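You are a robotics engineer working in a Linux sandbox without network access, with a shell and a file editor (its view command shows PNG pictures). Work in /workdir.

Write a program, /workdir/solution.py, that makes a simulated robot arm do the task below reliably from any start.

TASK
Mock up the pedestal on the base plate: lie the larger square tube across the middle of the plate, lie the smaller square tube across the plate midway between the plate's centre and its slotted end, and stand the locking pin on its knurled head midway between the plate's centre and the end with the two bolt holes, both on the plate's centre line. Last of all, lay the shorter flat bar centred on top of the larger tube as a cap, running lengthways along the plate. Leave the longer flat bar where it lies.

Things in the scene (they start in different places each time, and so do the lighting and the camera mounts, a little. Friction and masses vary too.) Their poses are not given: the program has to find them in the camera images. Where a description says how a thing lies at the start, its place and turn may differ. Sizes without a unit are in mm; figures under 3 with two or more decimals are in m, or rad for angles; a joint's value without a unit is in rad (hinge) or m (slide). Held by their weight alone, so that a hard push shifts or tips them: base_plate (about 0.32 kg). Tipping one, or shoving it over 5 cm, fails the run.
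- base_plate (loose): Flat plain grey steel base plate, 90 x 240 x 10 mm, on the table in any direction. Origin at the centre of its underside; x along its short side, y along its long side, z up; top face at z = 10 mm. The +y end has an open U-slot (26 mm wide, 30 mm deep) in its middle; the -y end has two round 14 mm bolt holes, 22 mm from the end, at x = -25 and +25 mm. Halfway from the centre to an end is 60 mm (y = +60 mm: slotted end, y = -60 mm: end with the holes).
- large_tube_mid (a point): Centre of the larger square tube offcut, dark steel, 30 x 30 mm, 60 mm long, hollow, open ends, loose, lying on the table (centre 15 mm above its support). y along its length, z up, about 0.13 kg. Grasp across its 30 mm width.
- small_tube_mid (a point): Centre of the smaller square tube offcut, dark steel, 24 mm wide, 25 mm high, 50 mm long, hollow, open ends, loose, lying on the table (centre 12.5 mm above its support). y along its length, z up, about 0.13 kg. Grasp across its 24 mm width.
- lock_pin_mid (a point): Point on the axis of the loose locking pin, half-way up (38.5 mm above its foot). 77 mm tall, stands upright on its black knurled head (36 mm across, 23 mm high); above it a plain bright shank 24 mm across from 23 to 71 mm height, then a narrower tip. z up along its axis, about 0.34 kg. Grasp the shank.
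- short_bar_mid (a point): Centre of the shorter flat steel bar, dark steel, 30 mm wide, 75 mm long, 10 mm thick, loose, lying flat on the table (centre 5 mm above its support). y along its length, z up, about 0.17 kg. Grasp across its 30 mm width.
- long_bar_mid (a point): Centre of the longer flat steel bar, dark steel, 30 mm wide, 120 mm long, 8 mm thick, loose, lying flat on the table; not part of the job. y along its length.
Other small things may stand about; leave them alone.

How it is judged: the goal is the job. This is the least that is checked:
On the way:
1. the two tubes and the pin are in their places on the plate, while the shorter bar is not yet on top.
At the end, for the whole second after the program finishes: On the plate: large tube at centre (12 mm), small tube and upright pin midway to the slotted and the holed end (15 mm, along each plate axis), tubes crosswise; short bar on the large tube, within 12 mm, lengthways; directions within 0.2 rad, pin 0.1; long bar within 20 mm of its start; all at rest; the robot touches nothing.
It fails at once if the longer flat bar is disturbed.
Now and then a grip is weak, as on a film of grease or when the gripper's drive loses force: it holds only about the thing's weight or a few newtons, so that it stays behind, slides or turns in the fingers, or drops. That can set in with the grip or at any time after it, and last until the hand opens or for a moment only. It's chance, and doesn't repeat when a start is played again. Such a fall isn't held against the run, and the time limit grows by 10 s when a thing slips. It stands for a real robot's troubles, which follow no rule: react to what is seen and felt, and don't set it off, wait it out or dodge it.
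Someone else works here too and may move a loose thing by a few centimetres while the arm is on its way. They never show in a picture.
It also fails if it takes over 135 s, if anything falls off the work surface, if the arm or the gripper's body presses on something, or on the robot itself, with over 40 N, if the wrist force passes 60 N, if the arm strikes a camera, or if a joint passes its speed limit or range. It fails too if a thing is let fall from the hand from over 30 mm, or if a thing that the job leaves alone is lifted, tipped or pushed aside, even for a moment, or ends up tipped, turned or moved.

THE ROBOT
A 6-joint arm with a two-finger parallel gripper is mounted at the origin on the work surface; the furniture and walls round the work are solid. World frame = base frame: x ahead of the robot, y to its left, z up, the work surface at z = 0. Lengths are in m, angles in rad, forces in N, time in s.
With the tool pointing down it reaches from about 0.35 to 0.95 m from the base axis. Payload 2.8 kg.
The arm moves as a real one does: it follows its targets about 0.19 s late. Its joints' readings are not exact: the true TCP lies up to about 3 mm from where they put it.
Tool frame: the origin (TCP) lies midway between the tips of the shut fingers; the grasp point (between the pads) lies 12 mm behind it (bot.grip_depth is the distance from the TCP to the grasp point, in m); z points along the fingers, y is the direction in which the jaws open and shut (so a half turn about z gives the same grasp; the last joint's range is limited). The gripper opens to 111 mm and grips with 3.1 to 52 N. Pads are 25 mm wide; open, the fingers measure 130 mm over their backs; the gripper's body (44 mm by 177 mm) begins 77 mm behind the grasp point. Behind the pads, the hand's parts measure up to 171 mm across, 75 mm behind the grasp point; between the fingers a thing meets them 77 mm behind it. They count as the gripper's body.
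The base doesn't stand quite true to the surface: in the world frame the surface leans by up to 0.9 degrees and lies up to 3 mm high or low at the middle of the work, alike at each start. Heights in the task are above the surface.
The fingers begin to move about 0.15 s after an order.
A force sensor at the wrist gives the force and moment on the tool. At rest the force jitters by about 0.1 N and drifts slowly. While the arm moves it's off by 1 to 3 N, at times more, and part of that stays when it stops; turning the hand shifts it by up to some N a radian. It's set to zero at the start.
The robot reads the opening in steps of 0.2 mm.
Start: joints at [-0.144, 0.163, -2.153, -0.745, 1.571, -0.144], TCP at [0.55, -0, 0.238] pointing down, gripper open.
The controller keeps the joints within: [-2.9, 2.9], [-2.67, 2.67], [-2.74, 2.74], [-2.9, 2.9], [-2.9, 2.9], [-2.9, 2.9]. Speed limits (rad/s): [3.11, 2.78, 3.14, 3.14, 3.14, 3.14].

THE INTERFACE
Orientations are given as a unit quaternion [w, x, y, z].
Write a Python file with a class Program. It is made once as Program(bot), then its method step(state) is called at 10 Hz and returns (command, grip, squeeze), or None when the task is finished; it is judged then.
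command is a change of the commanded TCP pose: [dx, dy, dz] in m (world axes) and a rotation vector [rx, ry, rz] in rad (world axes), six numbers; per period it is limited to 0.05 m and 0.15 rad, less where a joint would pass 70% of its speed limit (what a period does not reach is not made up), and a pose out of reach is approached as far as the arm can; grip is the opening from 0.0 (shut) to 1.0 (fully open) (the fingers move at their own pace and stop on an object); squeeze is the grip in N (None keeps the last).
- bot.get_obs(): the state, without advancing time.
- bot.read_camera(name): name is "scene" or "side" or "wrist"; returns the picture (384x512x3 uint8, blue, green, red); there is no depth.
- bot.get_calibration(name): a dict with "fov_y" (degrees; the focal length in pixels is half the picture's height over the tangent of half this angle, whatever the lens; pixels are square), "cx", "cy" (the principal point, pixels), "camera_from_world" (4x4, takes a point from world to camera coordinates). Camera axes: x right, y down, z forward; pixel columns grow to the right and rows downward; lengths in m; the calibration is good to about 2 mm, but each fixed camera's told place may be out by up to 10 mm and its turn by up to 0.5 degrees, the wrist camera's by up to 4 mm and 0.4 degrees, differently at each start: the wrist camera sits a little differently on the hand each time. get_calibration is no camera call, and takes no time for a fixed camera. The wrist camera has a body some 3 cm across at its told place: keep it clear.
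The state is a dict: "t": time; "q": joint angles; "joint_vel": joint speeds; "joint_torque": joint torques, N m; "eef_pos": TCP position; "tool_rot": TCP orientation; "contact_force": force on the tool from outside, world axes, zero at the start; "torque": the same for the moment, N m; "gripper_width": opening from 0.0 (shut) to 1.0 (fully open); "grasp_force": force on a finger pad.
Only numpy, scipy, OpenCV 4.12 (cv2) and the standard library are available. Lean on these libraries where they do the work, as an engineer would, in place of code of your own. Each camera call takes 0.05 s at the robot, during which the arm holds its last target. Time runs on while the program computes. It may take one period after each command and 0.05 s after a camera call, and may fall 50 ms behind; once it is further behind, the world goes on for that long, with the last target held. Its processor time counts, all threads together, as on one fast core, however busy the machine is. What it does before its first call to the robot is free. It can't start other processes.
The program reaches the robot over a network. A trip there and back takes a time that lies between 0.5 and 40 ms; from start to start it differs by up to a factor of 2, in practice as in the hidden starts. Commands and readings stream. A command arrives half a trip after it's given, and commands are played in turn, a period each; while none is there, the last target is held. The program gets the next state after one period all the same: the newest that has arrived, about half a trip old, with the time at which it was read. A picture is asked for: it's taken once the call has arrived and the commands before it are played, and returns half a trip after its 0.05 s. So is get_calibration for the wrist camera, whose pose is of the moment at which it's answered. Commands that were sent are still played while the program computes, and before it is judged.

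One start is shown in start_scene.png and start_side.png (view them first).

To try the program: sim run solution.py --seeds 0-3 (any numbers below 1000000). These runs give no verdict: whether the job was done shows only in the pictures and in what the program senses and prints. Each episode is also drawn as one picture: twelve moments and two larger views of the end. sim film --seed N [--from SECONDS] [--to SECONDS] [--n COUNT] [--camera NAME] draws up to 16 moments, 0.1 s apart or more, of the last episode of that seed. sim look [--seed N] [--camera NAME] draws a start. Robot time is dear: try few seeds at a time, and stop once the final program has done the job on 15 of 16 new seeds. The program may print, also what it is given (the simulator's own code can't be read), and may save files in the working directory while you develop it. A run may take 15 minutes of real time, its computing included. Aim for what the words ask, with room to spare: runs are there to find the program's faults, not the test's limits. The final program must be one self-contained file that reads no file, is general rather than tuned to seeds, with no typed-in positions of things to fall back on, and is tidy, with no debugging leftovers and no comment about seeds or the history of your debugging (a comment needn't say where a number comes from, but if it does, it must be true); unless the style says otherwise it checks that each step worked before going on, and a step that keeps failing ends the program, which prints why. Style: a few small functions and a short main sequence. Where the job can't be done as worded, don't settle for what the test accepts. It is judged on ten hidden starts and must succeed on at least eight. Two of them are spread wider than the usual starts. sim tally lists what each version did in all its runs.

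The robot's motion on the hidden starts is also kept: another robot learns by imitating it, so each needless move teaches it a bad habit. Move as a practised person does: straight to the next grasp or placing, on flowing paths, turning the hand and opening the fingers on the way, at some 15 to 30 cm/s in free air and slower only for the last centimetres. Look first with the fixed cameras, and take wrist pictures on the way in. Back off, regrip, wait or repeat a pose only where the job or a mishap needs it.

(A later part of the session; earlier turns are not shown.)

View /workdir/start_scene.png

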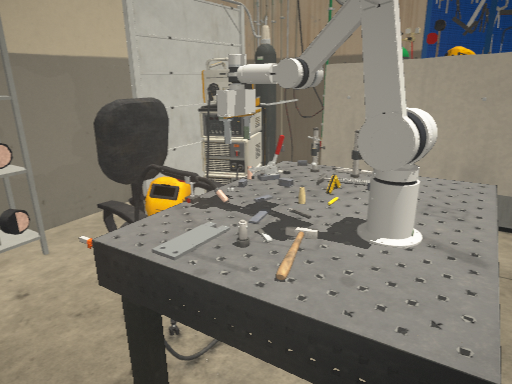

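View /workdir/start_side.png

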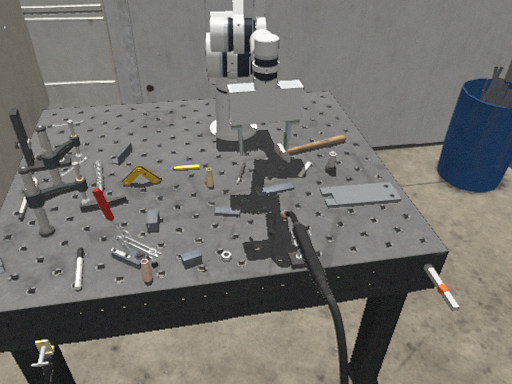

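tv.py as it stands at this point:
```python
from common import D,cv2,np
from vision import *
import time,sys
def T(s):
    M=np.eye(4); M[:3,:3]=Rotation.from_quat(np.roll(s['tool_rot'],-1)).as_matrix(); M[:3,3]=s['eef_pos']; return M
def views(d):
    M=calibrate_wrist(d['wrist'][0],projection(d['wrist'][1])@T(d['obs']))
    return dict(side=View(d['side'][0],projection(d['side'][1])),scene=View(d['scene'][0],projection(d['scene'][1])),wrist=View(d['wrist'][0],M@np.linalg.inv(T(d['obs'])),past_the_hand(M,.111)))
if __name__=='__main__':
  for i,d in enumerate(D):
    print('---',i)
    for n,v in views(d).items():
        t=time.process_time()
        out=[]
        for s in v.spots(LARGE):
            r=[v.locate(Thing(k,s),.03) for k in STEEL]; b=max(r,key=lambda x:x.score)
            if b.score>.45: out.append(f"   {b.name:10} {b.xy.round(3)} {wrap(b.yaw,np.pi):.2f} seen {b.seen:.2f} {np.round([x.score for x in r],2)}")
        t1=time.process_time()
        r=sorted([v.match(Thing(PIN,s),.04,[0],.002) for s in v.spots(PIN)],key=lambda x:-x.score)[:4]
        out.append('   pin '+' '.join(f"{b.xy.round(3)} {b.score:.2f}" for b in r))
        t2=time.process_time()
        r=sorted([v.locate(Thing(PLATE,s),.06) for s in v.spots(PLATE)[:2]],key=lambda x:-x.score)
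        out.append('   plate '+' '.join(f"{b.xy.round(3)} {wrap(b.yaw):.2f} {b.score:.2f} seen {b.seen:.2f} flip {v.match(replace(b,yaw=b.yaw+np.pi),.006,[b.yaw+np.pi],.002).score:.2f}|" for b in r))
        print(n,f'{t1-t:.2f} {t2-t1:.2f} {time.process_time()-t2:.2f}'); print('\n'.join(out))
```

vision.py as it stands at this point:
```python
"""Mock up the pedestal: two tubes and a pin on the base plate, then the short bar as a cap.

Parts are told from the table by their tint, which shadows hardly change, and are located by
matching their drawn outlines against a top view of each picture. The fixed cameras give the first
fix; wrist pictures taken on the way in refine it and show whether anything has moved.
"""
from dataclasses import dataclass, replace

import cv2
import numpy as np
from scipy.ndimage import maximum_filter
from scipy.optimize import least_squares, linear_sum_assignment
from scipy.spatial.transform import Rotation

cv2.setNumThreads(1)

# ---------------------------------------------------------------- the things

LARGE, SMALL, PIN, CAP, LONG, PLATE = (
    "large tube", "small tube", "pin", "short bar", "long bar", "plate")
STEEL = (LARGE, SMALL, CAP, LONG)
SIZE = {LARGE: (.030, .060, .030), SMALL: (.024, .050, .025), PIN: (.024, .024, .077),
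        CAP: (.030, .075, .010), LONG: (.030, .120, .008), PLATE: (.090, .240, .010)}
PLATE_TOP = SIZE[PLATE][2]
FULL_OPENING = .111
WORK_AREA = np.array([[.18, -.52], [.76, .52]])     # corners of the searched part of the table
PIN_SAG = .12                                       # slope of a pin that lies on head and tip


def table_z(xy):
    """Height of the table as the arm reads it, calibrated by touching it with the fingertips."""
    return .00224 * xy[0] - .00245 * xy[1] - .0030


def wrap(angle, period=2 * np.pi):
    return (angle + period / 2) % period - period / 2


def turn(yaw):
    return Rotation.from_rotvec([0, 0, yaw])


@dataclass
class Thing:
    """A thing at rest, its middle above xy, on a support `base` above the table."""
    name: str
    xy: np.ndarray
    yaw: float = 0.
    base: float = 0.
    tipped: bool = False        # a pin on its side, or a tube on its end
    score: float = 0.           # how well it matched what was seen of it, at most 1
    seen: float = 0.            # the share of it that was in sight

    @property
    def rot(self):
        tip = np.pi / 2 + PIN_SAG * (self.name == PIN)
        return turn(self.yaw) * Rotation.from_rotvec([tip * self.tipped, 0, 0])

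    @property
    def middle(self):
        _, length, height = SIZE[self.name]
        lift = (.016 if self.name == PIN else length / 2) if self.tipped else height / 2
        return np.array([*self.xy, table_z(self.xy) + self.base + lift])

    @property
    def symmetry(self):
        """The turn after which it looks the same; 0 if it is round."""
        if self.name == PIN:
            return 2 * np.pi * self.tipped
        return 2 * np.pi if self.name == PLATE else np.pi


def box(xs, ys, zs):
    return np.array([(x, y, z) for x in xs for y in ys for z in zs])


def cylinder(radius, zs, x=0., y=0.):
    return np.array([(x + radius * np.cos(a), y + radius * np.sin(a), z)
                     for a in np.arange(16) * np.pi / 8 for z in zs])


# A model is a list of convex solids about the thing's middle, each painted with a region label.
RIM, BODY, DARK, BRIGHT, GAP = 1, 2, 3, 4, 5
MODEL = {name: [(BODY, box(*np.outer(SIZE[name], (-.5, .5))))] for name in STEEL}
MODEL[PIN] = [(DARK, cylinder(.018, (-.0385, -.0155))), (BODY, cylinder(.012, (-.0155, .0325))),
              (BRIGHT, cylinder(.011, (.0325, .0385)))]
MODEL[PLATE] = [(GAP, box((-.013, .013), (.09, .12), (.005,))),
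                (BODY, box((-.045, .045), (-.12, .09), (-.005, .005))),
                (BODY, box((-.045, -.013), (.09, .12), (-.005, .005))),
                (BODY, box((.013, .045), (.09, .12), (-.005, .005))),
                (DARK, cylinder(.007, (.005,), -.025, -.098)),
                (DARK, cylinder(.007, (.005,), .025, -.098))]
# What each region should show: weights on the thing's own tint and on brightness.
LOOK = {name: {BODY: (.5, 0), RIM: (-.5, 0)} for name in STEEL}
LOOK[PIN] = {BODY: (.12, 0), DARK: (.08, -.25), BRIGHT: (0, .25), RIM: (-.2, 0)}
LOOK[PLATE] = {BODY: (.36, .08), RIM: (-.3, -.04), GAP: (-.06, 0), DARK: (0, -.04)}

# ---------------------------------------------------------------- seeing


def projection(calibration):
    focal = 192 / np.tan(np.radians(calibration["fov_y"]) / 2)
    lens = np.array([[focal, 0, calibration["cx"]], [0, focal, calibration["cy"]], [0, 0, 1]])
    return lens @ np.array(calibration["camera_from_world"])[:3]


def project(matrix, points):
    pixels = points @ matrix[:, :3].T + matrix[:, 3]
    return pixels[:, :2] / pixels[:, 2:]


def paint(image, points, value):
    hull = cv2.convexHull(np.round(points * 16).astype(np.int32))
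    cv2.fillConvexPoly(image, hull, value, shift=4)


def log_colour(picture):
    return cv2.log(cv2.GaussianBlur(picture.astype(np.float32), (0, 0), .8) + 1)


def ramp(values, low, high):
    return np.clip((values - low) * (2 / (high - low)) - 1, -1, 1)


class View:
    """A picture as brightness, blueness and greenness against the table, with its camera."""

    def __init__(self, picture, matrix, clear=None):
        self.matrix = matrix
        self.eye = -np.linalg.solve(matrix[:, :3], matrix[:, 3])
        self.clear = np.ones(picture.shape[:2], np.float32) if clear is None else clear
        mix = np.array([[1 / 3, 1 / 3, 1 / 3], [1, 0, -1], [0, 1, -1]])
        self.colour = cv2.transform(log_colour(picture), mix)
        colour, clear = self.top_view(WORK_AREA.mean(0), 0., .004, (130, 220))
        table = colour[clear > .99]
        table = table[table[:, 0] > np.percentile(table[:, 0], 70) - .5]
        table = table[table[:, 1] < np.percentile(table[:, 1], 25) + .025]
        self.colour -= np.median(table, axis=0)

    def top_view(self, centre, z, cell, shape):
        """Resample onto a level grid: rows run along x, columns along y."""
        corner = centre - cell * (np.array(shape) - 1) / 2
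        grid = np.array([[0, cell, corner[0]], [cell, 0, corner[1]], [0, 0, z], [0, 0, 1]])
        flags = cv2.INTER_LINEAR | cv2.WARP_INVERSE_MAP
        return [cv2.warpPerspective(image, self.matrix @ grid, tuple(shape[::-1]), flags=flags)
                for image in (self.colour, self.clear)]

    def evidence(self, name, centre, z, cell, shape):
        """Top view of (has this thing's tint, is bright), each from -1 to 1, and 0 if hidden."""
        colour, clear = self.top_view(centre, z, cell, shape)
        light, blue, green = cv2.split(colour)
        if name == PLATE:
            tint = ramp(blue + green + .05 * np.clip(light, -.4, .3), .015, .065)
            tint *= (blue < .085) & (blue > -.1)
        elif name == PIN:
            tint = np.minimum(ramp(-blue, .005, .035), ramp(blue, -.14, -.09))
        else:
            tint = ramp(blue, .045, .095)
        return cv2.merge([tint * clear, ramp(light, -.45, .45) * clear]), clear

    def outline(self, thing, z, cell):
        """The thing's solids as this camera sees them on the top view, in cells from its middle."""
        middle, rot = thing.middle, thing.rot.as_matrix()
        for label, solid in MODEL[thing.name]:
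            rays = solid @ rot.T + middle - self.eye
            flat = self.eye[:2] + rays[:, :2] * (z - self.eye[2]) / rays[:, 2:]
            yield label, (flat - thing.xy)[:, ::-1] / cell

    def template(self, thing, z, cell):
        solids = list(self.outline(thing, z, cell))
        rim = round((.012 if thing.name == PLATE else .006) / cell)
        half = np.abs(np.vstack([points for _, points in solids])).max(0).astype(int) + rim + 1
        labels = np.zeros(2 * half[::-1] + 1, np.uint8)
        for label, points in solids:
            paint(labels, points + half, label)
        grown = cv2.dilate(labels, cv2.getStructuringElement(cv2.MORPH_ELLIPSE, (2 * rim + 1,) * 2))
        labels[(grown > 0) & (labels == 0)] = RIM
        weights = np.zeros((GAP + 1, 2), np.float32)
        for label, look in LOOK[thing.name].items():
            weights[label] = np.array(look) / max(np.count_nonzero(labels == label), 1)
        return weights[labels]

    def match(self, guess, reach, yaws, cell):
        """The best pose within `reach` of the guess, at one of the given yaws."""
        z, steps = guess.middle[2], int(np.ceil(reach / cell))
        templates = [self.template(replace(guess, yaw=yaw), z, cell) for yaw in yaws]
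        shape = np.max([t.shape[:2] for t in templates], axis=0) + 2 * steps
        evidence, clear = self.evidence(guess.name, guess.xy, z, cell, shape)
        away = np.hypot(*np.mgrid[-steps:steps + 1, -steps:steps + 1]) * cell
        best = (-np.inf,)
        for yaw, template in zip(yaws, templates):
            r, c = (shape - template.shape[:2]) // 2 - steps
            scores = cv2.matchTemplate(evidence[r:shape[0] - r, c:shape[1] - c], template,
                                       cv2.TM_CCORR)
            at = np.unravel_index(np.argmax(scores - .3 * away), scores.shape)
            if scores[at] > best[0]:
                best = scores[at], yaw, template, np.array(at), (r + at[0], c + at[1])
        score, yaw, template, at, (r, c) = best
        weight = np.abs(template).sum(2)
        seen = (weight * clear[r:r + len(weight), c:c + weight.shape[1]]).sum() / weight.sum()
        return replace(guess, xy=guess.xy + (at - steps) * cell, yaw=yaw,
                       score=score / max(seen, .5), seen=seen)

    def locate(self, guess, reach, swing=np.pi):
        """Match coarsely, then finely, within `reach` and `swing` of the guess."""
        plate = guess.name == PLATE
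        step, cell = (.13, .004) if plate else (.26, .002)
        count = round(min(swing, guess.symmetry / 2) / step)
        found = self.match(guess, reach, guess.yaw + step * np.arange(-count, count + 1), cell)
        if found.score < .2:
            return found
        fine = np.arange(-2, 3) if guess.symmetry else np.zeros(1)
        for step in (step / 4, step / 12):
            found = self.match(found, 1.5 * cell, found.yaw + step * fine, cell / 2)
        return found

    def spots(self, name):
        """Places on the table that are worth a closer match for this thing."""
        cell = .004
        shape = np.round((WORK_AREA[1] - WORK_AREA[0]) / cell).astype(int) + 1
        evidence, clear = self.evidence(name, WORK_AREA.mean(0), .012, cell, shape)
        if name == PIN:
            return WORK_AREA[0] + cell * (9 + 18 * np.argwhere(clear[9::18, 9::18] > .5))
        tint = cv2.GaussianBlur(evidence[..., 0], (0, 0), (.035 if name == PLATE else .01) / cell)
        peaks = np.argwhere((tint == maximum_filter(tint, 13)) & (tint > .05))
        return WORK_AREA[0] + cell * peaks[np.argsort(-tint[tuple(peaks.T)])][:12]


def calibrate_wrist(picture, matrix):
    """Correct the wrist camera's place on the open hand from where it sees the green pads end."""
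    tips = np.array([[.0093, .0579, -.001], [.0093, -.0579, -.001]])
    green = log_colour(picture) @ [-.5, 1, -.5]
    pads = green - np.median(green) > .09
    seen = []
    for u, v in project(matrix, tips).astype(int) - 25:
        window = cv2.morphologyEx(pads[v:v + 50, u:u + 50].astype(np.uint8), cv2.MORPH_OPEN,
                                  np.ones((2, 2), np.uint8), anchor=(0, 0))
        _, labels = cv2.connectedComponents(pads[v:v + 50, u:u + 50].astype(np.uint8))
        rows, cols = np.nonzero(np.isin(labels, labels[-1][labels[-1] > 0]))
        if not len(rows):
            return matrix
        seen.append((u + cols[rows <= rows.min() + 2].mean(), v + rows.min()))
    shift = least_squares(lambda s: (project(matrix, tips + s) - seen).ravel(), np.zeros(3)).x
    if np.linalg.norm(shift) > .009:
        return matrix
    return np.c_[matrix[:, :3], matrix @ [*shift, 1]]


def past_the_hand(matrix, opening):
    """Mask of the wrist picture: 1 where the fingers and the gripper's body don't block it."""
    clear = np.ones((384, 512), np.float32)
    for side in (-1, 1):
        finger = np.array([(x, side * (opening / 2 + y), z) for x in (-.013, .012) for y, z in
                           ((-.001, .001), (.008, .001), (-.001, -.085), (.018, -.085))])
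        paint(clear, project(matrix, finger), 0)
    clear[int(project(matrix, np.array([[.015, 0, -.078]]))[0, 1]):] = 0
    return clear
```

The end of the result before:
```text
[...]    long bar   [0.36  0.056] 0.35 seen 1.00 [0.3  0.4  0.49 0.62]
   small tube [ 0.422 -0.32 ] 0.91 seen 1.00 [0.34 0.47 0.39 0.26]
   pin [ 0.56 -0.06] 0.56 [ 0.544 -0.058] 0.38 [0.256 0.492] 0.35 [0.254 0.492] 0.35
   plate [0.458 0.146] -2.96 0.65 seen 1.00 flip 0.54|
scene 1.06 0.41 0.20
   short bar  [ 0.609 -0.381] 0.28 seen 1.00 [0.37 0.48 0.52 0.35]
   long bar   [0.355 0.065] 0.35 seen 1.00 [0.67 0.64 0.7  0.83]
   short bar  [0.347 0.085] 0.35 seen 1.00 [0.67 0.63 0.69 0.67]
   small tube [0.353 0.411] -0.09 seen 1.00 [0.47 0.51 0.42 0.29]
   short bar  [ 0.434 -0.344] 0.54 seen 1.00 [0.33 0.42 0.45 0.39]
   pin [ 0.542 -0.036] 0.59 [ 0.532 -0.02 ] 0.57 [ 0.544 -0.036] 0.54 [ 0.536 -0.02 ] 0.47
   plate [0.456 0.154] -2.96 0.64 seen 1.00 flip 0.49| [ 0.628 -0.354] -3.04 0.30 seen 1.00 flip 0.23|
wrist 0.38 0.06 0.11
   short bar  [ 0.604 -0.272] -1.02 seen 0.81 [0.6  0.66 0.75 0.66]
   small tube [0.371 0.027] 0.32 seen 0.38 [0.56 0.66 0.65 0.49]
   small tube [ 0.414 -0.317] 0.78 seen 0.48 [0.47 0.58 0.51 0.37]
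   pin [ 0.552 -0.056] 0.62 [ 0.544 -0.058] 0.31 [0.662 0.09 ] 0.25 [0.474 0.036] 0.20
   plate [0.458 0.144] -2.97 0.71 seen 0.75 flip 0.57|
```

```bash
cd /workdir; cat > v.py <<'E'
from tv import *
for nm in ('side','wrist'):
  o=[]
  for i,d in enumerate(D):
    v=views(d)[nm]
    c,cl=v.top_view(np.array([.48,0]),.012,.0015,(300,630))
    b=c[...,1]*cl
    im=cv2.applyColorMap(np.clip(b/.16*255,0,255).astype('u1'),cv2.COLORMAP_TURBO)
    cv2.putText(im,str(i),(5,20),0,.7,(255,255,255),2)
    im[:10,100:356]=cv2.applyColorMap(np.arange(256).astype('u1')[None],cv2.COLORMAP_TURBO)
    o.append(im)
  cv2.imwrite(f'pics/{nm}.png',np.vstack([np.hstack(o[i:i+3]) for i in range(0,12,3)]))
E
python3 v.py
```

View /workdir/pics/side.png

View /workdir/pics/wrist.png

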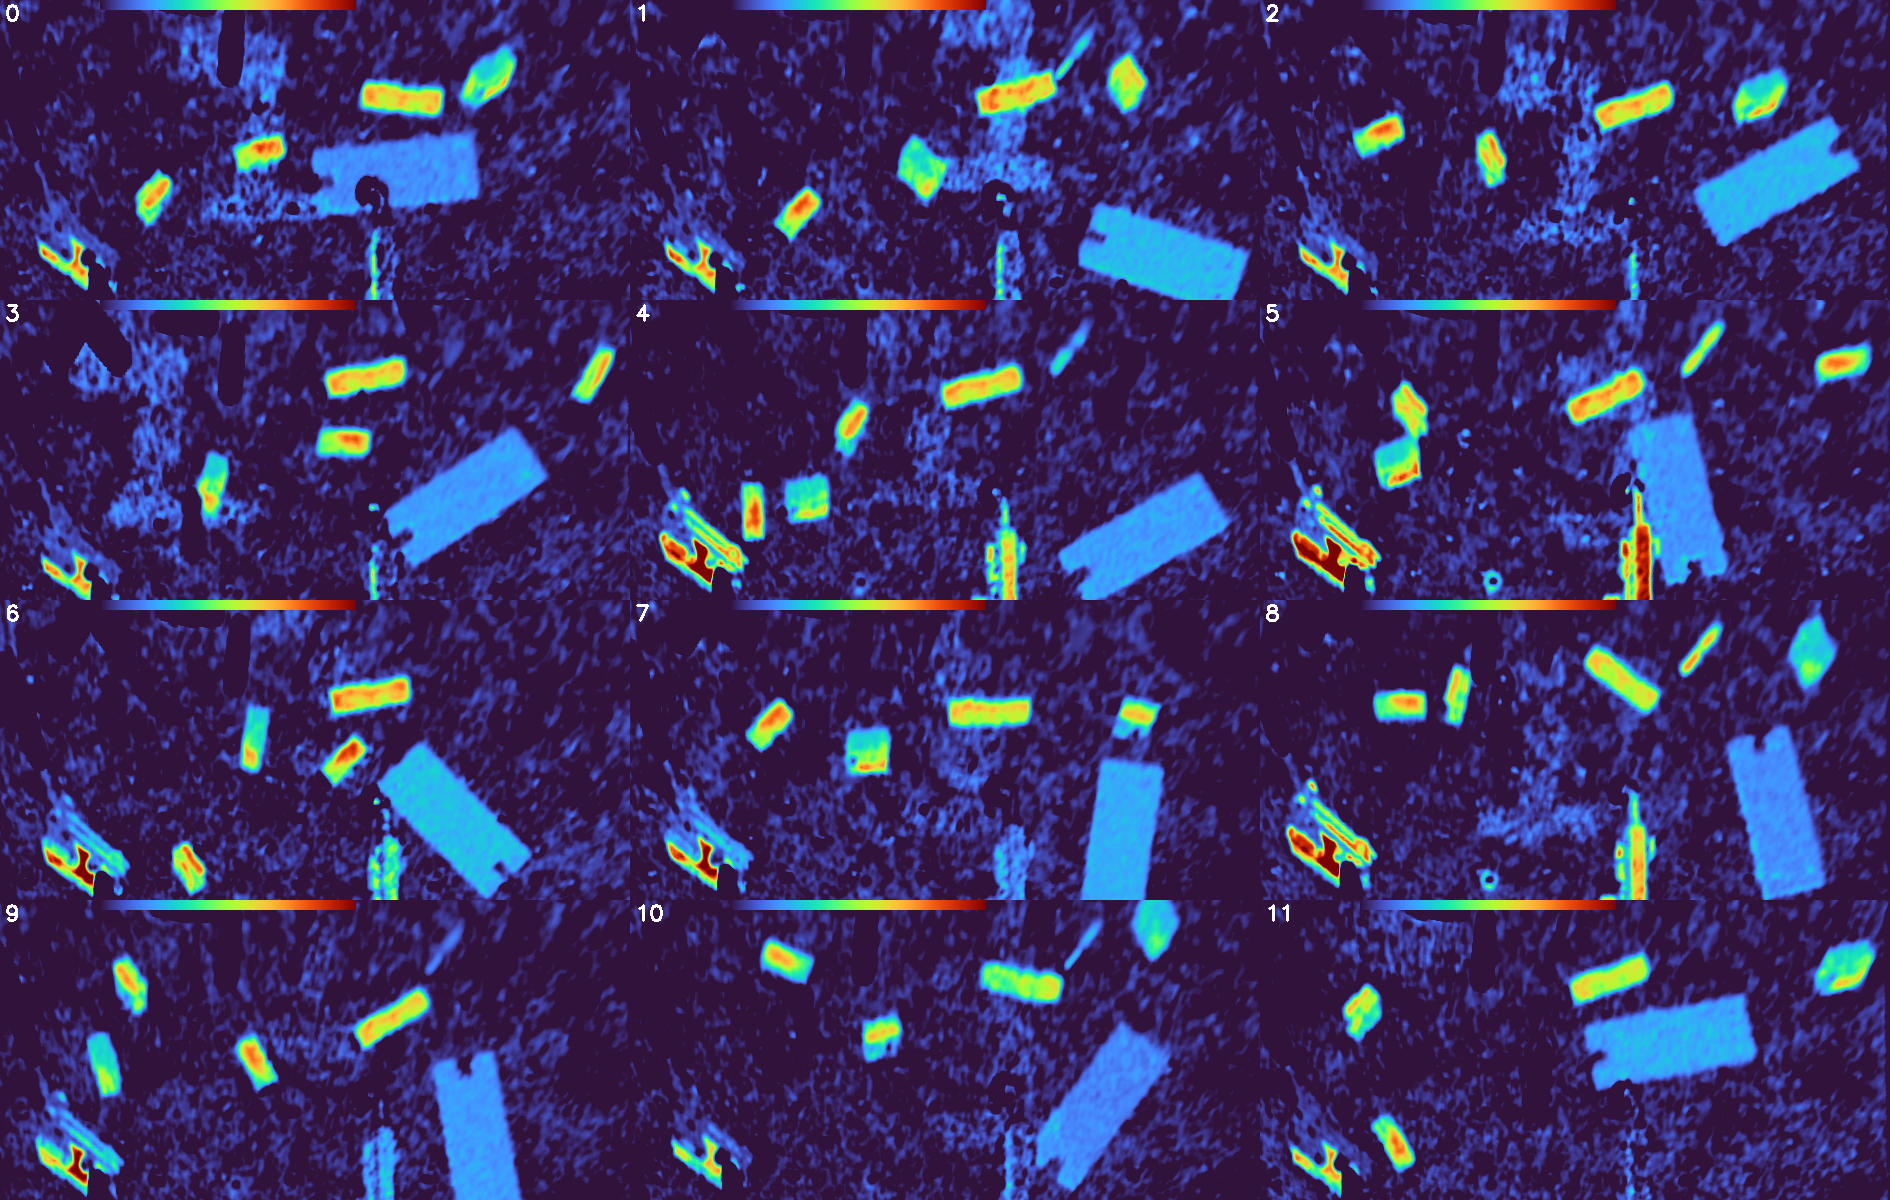

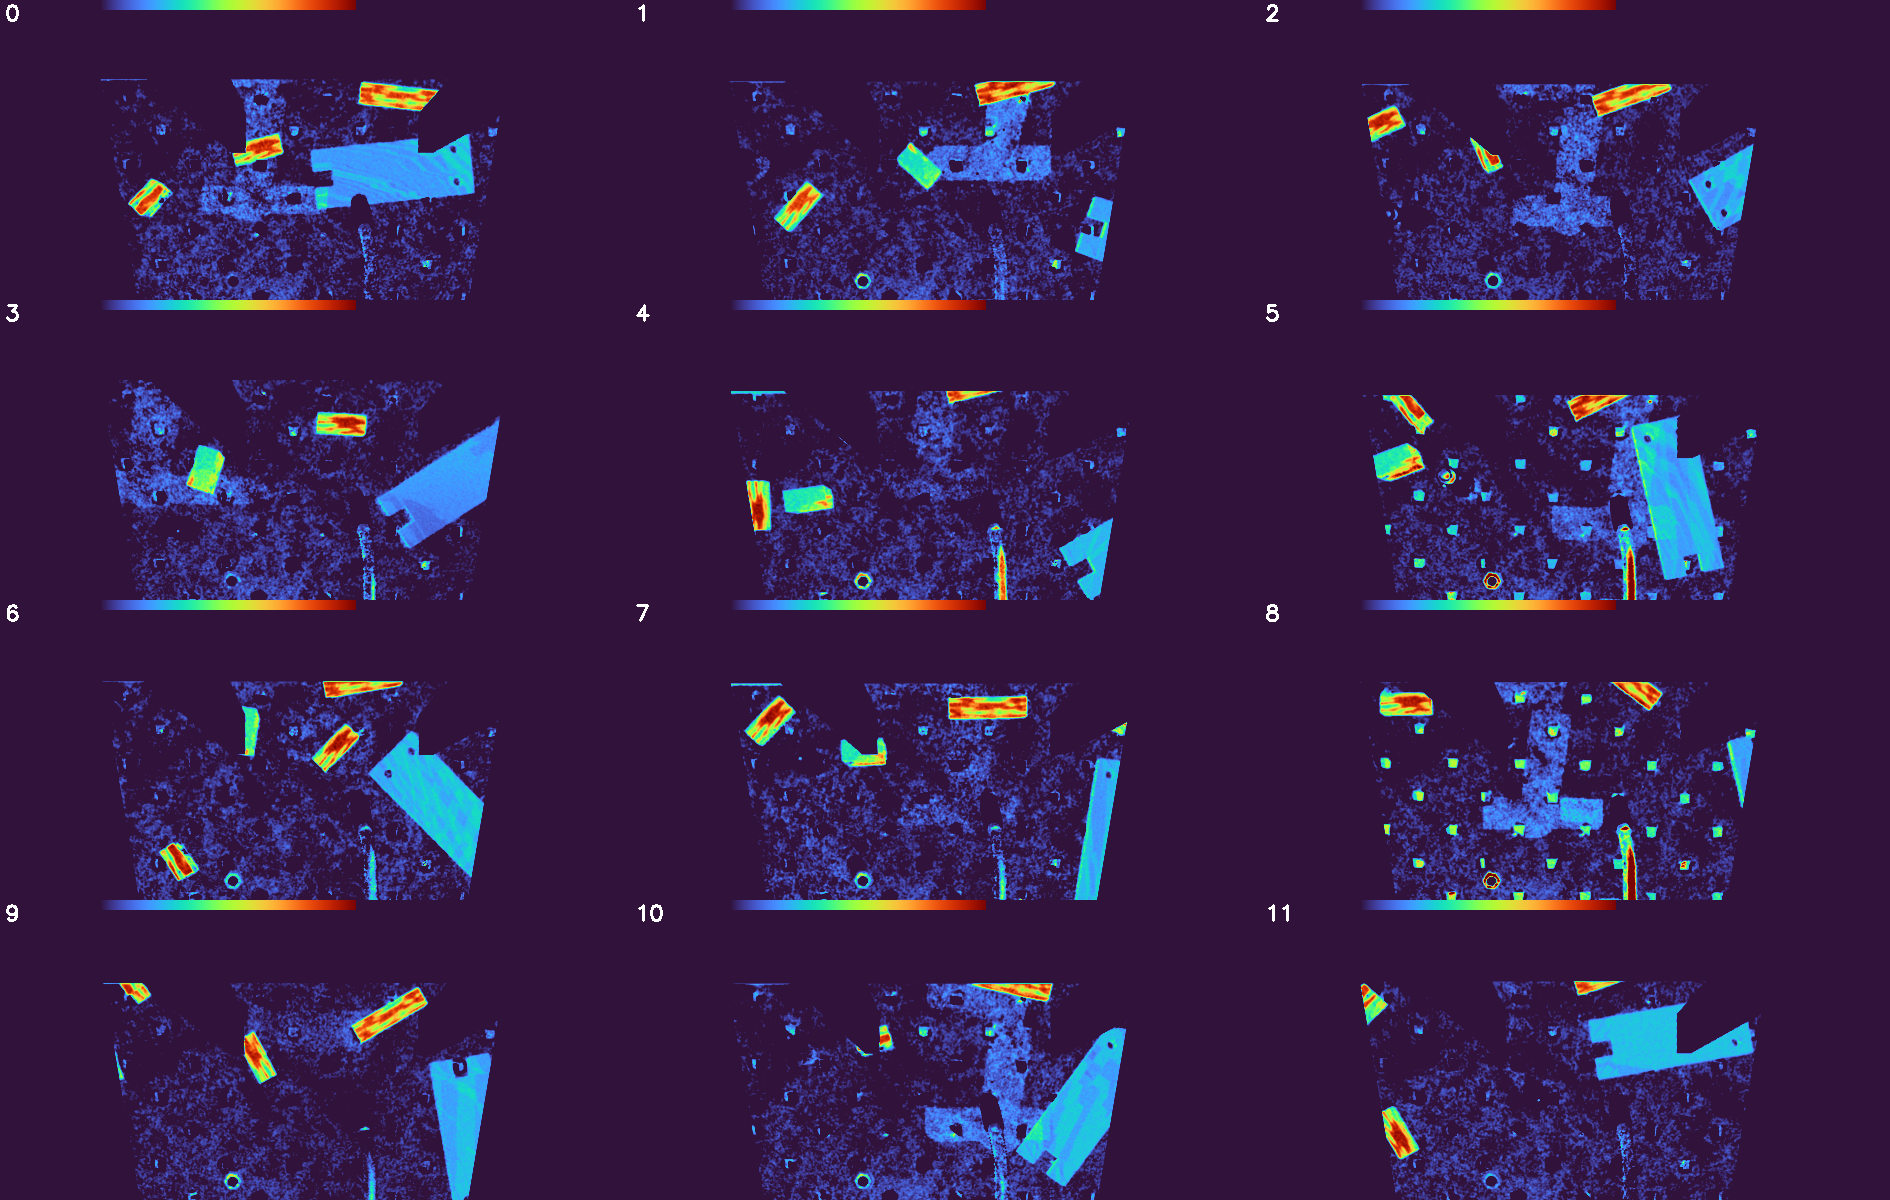

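```bash
cd /workdir; sed -i 's/ramp(blue, .045, .095)/ramp(blue, .02, .06)/' vision.py; cat > v.py <<'E'
from tv import *
def st(v,t):
    c,cl=v.top_view(t.xy,t.middle[2]+SIZE[t.name][2]/2,.001,(11,11)); return c.reshape(-1,3).mean(0).round(3), c.reshape(-1,3).std(0).round(3)[1:]
for i,d in enumerate(D):
    V=views(d)
    for nm in ('side','wrist'):
        v=V[nm]
        for s in v.spots(LARGE):
            r=[v.locate(Thing(k,s),.03) for k in STEEL]; b=max(r,key=lambda x:x.score)
            if b.score>.55 and b.seen>.7 and b.name!=LONG: print(i,nm,f"   {b.name:10} {b.xy.round(3)} {wrap(b.yaw,np.pi):.2f} seen {b.seen:.2f} {np.round([x.score for x in r],2)}",*st(v,b))
        for s in v.spots(PLATE)[:1]: print('                     plate',*st(v,Thing(PLATE,s)))
        c,cl=v.top_view(np.array([.48,0]),.012,.0015,(200,300)); c=c[(cl>.99)&(c[...,0]<-.45)]
        if len(c): print('                     shadow',np.median(c,0).round(3),len(c))
E
python3 v.py
```

```text
0 side    short bar  [ 0.473 -0.081] 0.30 seen 1.00 [0.58 0.57 0.79 0.48] [-0.481  0.131  0.037] [0.006 0.006]
0 side    small tube [ 0.551 -0.242] 0.87 seen 1.00 [0.65 0.82 0.68 0.43] [0.127 0.092 0.022] [0.012 0.004]
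0 side    large tube [0.374 0.26 ] 0.58 seen 1.00 [0.75 0.51 0.51 0.39] [0.156 0.049 0.013] [0.004 0.003]
0 side    small tube [ 0.65  -0.355] -1.43 seen 1.00 [0.41 0.56 0.45 0.38] [0.04  0.101 0.029] [0.024 0.008]
0 side    small tube [ 0.307 -0.537] 0.28 seen 1.00 [0.42 0.58 0.53 0.45] [-0.606  0.064  0.029] [0.027 0.011]
0 side    short bar  [ 0.144 -0.417] 1.17 seen 1.00 [0.45 0.51 0.59 0.54] [-0.307  0.1    0.038] [0.005 0.003]
                     plate [0.22  0.026 0.014] [0.002 0.002]
                     shadow [-0.624  0.015  0.007] 11195
0 wrist    small tube [ 0.552 -0.246] 0.82 seen 1.00 [0.61 0.87 0.6  0.37] [0.082 0.106 0.028] [0.029 0.009]
0 wrist    short bar  [ 0.477 -0.088] 0.28 seen 0.86 [0.66 0.8  0.92 0.57] [-0.423  0.14   0.041] [0.007 0.004]
                     plate [0.289 0.032 0.023] [0.002 0.002]
                     shadow [-0.575  0.015  0.007] 6879
1 side    small tube [0.377 0.274] -1.00 seen 1.00 [0.69 0.85 0.58 0.35] [0.112 0.1   0.029] [0.005 0.002]
1 side    large tube [ 0.511 -0.036] -0.74 seen 1.00 [0.77 0.53 0.53 0.32] [0.107 0.05  0.015] [0.002 0.003]
1 side    short bar  [ 0.565 -0.22 ] 0.87 seen 1.00 [0.64 0.66 0.82 0.53] [0.167 0.127 0.032] [0.004 0.002]
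1 side    small tube [ 0.653 -0.359] -1.54 seen 1.00 [0.41 0.56 0.46 0.4 ] [0.047 0.102 0.026] [0.02  0.005]
1 side    short bar  [ 0.144 -0.417] 1.17 seen 1.00 [0.48 0.53 0.67 0.61] [-0.479  0.112  0.03 ] [0.013 0.006]
                     plate [0.225 0.04  0.021] [0.002 0.002]
                     shadow [-0.593  0.023  0.011] 7762
1 wrist    short bar  [ 0.564 -0.223] 0.84 seen 1.00 [0.58 0.71 0.89 0.58] [0.14  0.134 0.036] [0.006 0.003]
1 wrist    large tube [ 0.507 -0.038] -0.74 seen 1.00 [0.83 0.47 0.64 0.38] [0.113 0.052 0.015] [0.002 0.003]
                     shadow [-0.521  0.022  0.008] 6013
2 side    short bar  [ 0.448 -0.294] 0.48 seen 1.00 [0.54 0.57 0.82 0.53] [0.19  0.124 0.032] [0.005 0.002]
2 side    small tube [ 0.492 -0.126] -1.19 seen 1.00 [0.68 0.86 0.73 0.47] [0.121 0.106 0.031] [0.013 0.003]
2 side    large tube [0.402 0.276] 0.32 seen 1.00 [0.75 0.53 0.57 0.37] [0.175 0.047 0.013] [0.002 0.002]
2 side    short bar  [ 0.147 -0.411] 1.13 seen 1.00 [0.46 0.51 0.66 0.63] [-0.467  0.09   0.031] [0.01  0.006]
                     plate [0.225 0.04  0.018] [0.002 0.001]
                     shadow [-0.732  0.013  0.006] 14061
                     plate [0.194 0.039 0.022] [0.005 0.004]
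                     shadow [-0.687  0.014  0.006] 8805
3 side    short bar  [0.458 0.046] -0.04 seen 1.00 [0.48 0.53 0.84 0.55] [0.158 0.12  0.033] [0.005 0.002]
3 side    large tube [ 0.537 -0.154] 1.30 seen 1.00 [0.69 0.57 0.62 0.48] [-0.065  0.049  0.013] [0.005 0.004]
3 side    short bar  [0.353 0.427] 1.04 seen 1.00 [0.7  0.81 0.83 0.57] [0.13  0.091 0.027] [0.014 0.004]
                     plate [0.229 0.034 0.016] [0.001 0.002]
                     shadow [-0.647  0.014  0.007] 5676
3 wrist    large tube [ 0.512 -0.162] 1.26 seen 1.00 [0.89 0.48 0.55 0.43] [-0.026  0.061  0.019] [0.007 0.004]
3 wrist    short bar  [0.438 0.04 ] -0.04 seen 1.00 [0.59 0.72 0.91 0.59] [0.156 0.146 0.041] [0.008 0.003]
                     plate [0.399 0.032 0.017] [0.001 0.002]
                     shadow [-0.572  0.014  0.007] 4337
4 side    large tube [ 0.557 -0.206] 0.15 seen 1.00 [0.74 0.53 0.5  0.29] [0.154 0.053 0.018] [0.002 0.002]
4 side    small tube [ 0.633 -0.403] -0.95 seen 1.00 [0.42 0.58 0.52 0.55] [0.334 0.11  0.05 ] [0.028 0.012]
4 side    small tube [ 0.444 -0.14 ] 1.04 seen 1.00 [0.62 0.78 0.7  0.46] [0.132 0.095 0.027] [0.012 0.003]
4 side    short bar  [ 0.564 -0.288] -1.54 seen 1.00 [0.8  0.71 0.86 0.58] [0.183 0.125 0.039] [0.01  0.004]
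4 side    short bar  [ 0.144 -0.425] 1.17 seen 1.00 [0.44 0.48 0.59 0.55] [-0.511  0.072  0.015] [0.005 0.003]
                     plate [0.237 0.034 0.022] [0.002 0.002]
                     shadow [-0.589  0.01   0.006] 7132
4 wrist    short bar  [ 0.563 -0.285] -1.54 seen 0.72 [0.6  0.74 0.93 0.62] [0.171 0.149 0.041] [0.007 0.003]
4 wrist    large tube [ 0.555 -0.203] 0.13 seen 1.00 [0.84 0.55 0.72 0.44] [0.131 0.055 0.015] [0.003 0.002]
                     plate [0.042 0.008 0.005] [0.015 0.01 ]
                     shadow [-0.55   0.01   0.004] 4582
5 side    small tube [ 0.632 -0.399] -0.89 seen 1.00 [0.46 0.58 0.57 0.57] [0.303 0.13  0.067] [0.02  0.009]
5 side    small tube [ 0.42  -0.247] -0.89 seen 1.00 [0.64 0.81 0.64 0.39] [0.129 0.104 0.025] [0.008 0.003]
5 side    large tube [ 0.503 -0.265] 0.32 seen 1.00 [0.73 0.49 0.55 0.36] [0.178 0.049 0.013] [0.002 0.001]
5 side    short bar  [0.336 0.409] 0.22 seen 1.00 [0.55 0.53 0.81 0.54] [0.174 0.109 0.027] [0.009 0.003]
5 side    short bar  [ 0.144 -0.42 ] 1.17 seen 1.00 [0.48 0.52 0.67 0.6 ] [-0.78   0.113  0.031] [0.012 0.009]
                     plate [0.239 0.032 0.025] [0.001 0.001]
                     shadow [-0.557  0.015  0.007] 11967
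5 wrist    large tube [ 0.5   -0.264] 0.35 seen 0.87 [0.86 0.51 0.59 0.56] [0.095 0.054 0.016] [0.003 0.002]
5 wrist    short bar  [ 0.415 -0.253] -0.84 seen 0.76 [0.76 0.81 0.82 0.81] [0.08  0.111 0.03 ] [0.031 0.009]
                     plate [0.209 0.037 0.015] [0.004 0.004]
                     shadow [-0.543  0.019  0.008] 5368
6 side    small tube [ 0.324 -0.523] 0.22 seen 1.00 [0.42 0.57 0.56 0.53] [-0.607  0.076  0.04 ] [0.042 0.015]
6 side    small tube [ 0.656 -0.189] -0.98 seen 1.00 [0.69 0.89 0.7  0.44] [0.123 0.113 0.029] [0.014 0.003]
6 side    small tube [0.494 0.045] 0.65 seen 1.00 [0.63 0.77 0.77 0.51] [-0.297  0.131  0.035] [0.009 0.004]
6 side    short bar  [ 0.648 -0.368] -0.69 seen 1.00 [0.51 0.52 0.58 0.54] [0.025 0.061 0.022] [0.018 0.006]
6 side    large tube [ 0.467 -0.092] 1.41 seen 1.00 [0.74 0.66 0.73 0.56] [0.161 0.055 0.017] [0.003 0.003]
                     plate [0.236 0.041 0.024] [0.001 0.001]
                     shadow [-0.519  0.009  0.006] 4280
6 wrist    small tube [ 0.647 -0.203] -1.00 seen 1.00 [0.62 0.88 0.62 0.38] [0.169 0.115 0.031] [0.035 0.01 ]
6 wrist    short bar  [0.473 0.033] 0.78 seen 1.00 [0.8  0.7  0.91 0.59] [-0.195  0.152  0.043] [0.005 0.003]
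                     plate [0.235 0.046 0.026] [0.003 0.003]
                     shadow [-0.633  0.01   0.007] 1770
7 side    large tube [ 0.486 -0.116] 0.04 seen 1.00 [0.75 0.54 0.52 0.3 ] [0.16  0.05  0.015] [0.002 0.003]
7 side    short bar  [ 0.431 -0.262] 0.82 seen 1.00 [0.6  0.64 0.81 0.52] [0.203 0.123 0.033] [0.004 0.002]
7 side    small tube [0.431 0.287] -0.26 seen 1.00 [0.48 0.66 0.5  0.32] [0.098 0.085 0.024] [0.01  0.003]
7 side    short bar  [ 0.144 -0.42 ] 1.17 seen 1.00 [0.46 0.52 0.64 0.59] [-0.591  0.1    0.033] [0.009 0.003]
                     plate [0.223 0.037 0.015] [0.    0.001]
                     shadow [-0.604  0.008  0.006] 13226
7 wrist    short bar  [ 0.433 -0.267] 0.78 seen 1.00 [0.54 0.64 0.92 0.76] [0.143 0.153 0.045] [0.006 0.003]
7 wrist    large tube [ 0.485 -0.12 ] 0.09 seen 0.73 [0.85 0.64 0.65 0.36] [-0.172  0.061  0.027] [0.007 0.011]
                     plate [0. 0. 0.] [0. 0.]
                     shadow [-0.587  0.008  0.004] 6996
8 side    small tube [ 0.625 -0.407] -0.95 seen 1.00 [0.46 0.58 0.56 0.58] [0.378 0.13  0.077] [0.019 0.009]
8 side    short bar  [ 0.402 -0.263] 0.00 seen 1.00 [0.45 0.51 0.81 0.53] [0.164 0.109 0.029] [0.003 0.002]
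8 side    large tube [0.335 0.354] -1.17 seen 1.00 [0.62 0.47 0.46 0.35] [0.154 0.047 0.014] [0.002 0.002]
8 side    small tube [ 0.397 -0.177] 1.30 seen 1.00 [0.65 0.83 0.76 0.52] [0.136 0.097 0.029] [0.01  0.002]
                     plate [0.235 0.032 0.017] [0.002 0.001]
                     shadow [-0.496  0.013  0.007] 6775
8 wrist    short bar  [ 0.407 -0.258] 0.00 seen 0.91 [0.72 0.67 0.93 0.85] [0.133 0.146 0.04 ] [0.008 0.003]
                     shadow [-0.524  0.023  0.01 ] 4870
9 side    short bar  [ 0.488 -0.087] -1.08 seen 1.00 [0.58 0.68 0.79 0.52] [0.021 0.115 0.028] [0.006 0.003]
9 side    small tube [ 0.382 -0.277] -1.00 seen 1.00 [0.62 0.78 0.7  0.46] [0.111 0.093 0.022] [0.011 0.003]
9 side    short bar  [ 0.494 -0.316] -1.28 seen 1.00 [0.69 0.64 0.7  0.5 ] [0.151 0.052 0.016] [0.003 0.002]
9 side    short bar  [ 0.147 -0.418] 1.17 seen 1.00 [0.42 0.46 0.59 0.54] [-0.32   0.069  0.022] [0.007 0.003]
                     plate [0.227 0.035 0.015] [0.001 0.001]
                     shadow [-0.53   0.007  0.003] 3305
9 wrist    short bar  [ 0.488 -0.089] -1.08 seen 0.85 [0.9  0.68 0.92 0.85] [0.132 0.144 0.041] [0.006 0.003]
                     plate [0.197 0.041 0.021] [0.001 0.003]
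                     shadow [-0.499  0.01   0.004] 1535
10 side    short bar  [ 0.336 -0.238] -0.41 seen 1.00 [0.51 0.53 0.76 0.49] [0.148 0.103 0.029] [0.007 0.004]
10 side    small tube [ 0.459 -0.095] 0.39 seen 1.00 [0.51 0.69 0.51 0.32] [0.123 0.083 0.024] [0.009 0.004]
10 side    large tube [0.29  0.315] -1.17 seen 1.00 [0.57 0.43 0.45 0.33] [0.138 0.042 0.013] [0.002 0.001]
                     plate [0.214 0.027 0.012] [0.001 0.001]
                     shadow [-0.496  0.004  0.   ] 2456
                     plate [0.15  0.036 0.019] [0.003 0.001]
                     shadow [-0.518  0.019  0.007] 9017
11 side    small tube [ 0.422 -0.319] 0.82 seen 1.00 [0.63 0.82 0.54 0.33] [0.094 0.091 0.021] [0.005 0.003]
11 side    large tube [0.357 0.404] 0.22 seen 1.00 [0.74 0.54 0.48 0.33] [0.138 0.051 0.012] [0.003 0.002]
11 side    short bar  [ 0.61  -0.272] -1.06 seen 1.00 [0.68 0.7  0.84 0.57] [0.145 0.117 0.031] [0.007 0.002]
11 side    short bar  [ 0.144 -0.426] 1.17 seen 1.00 [0.46 0.48 0.63 0.58] [0.012 0.075 0.015] [0.006 0.005]
                     plate [0.211 0.036 0.022] [0.002 0.001]
                     shadow [-0.535  0.002 -0.   ] 1141
11 wrist    short bar  [ 0.604 -0.271] -1.06 seen 0.83 [0.64 0.72 0.92 0.75] [0.178 0.148 0.041] [0.007 0.003]
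                     plate [0.207 0.042 0.02 ] [0.001 0.001]
                     shadow [-0.776  0.012  0.005] 809
```

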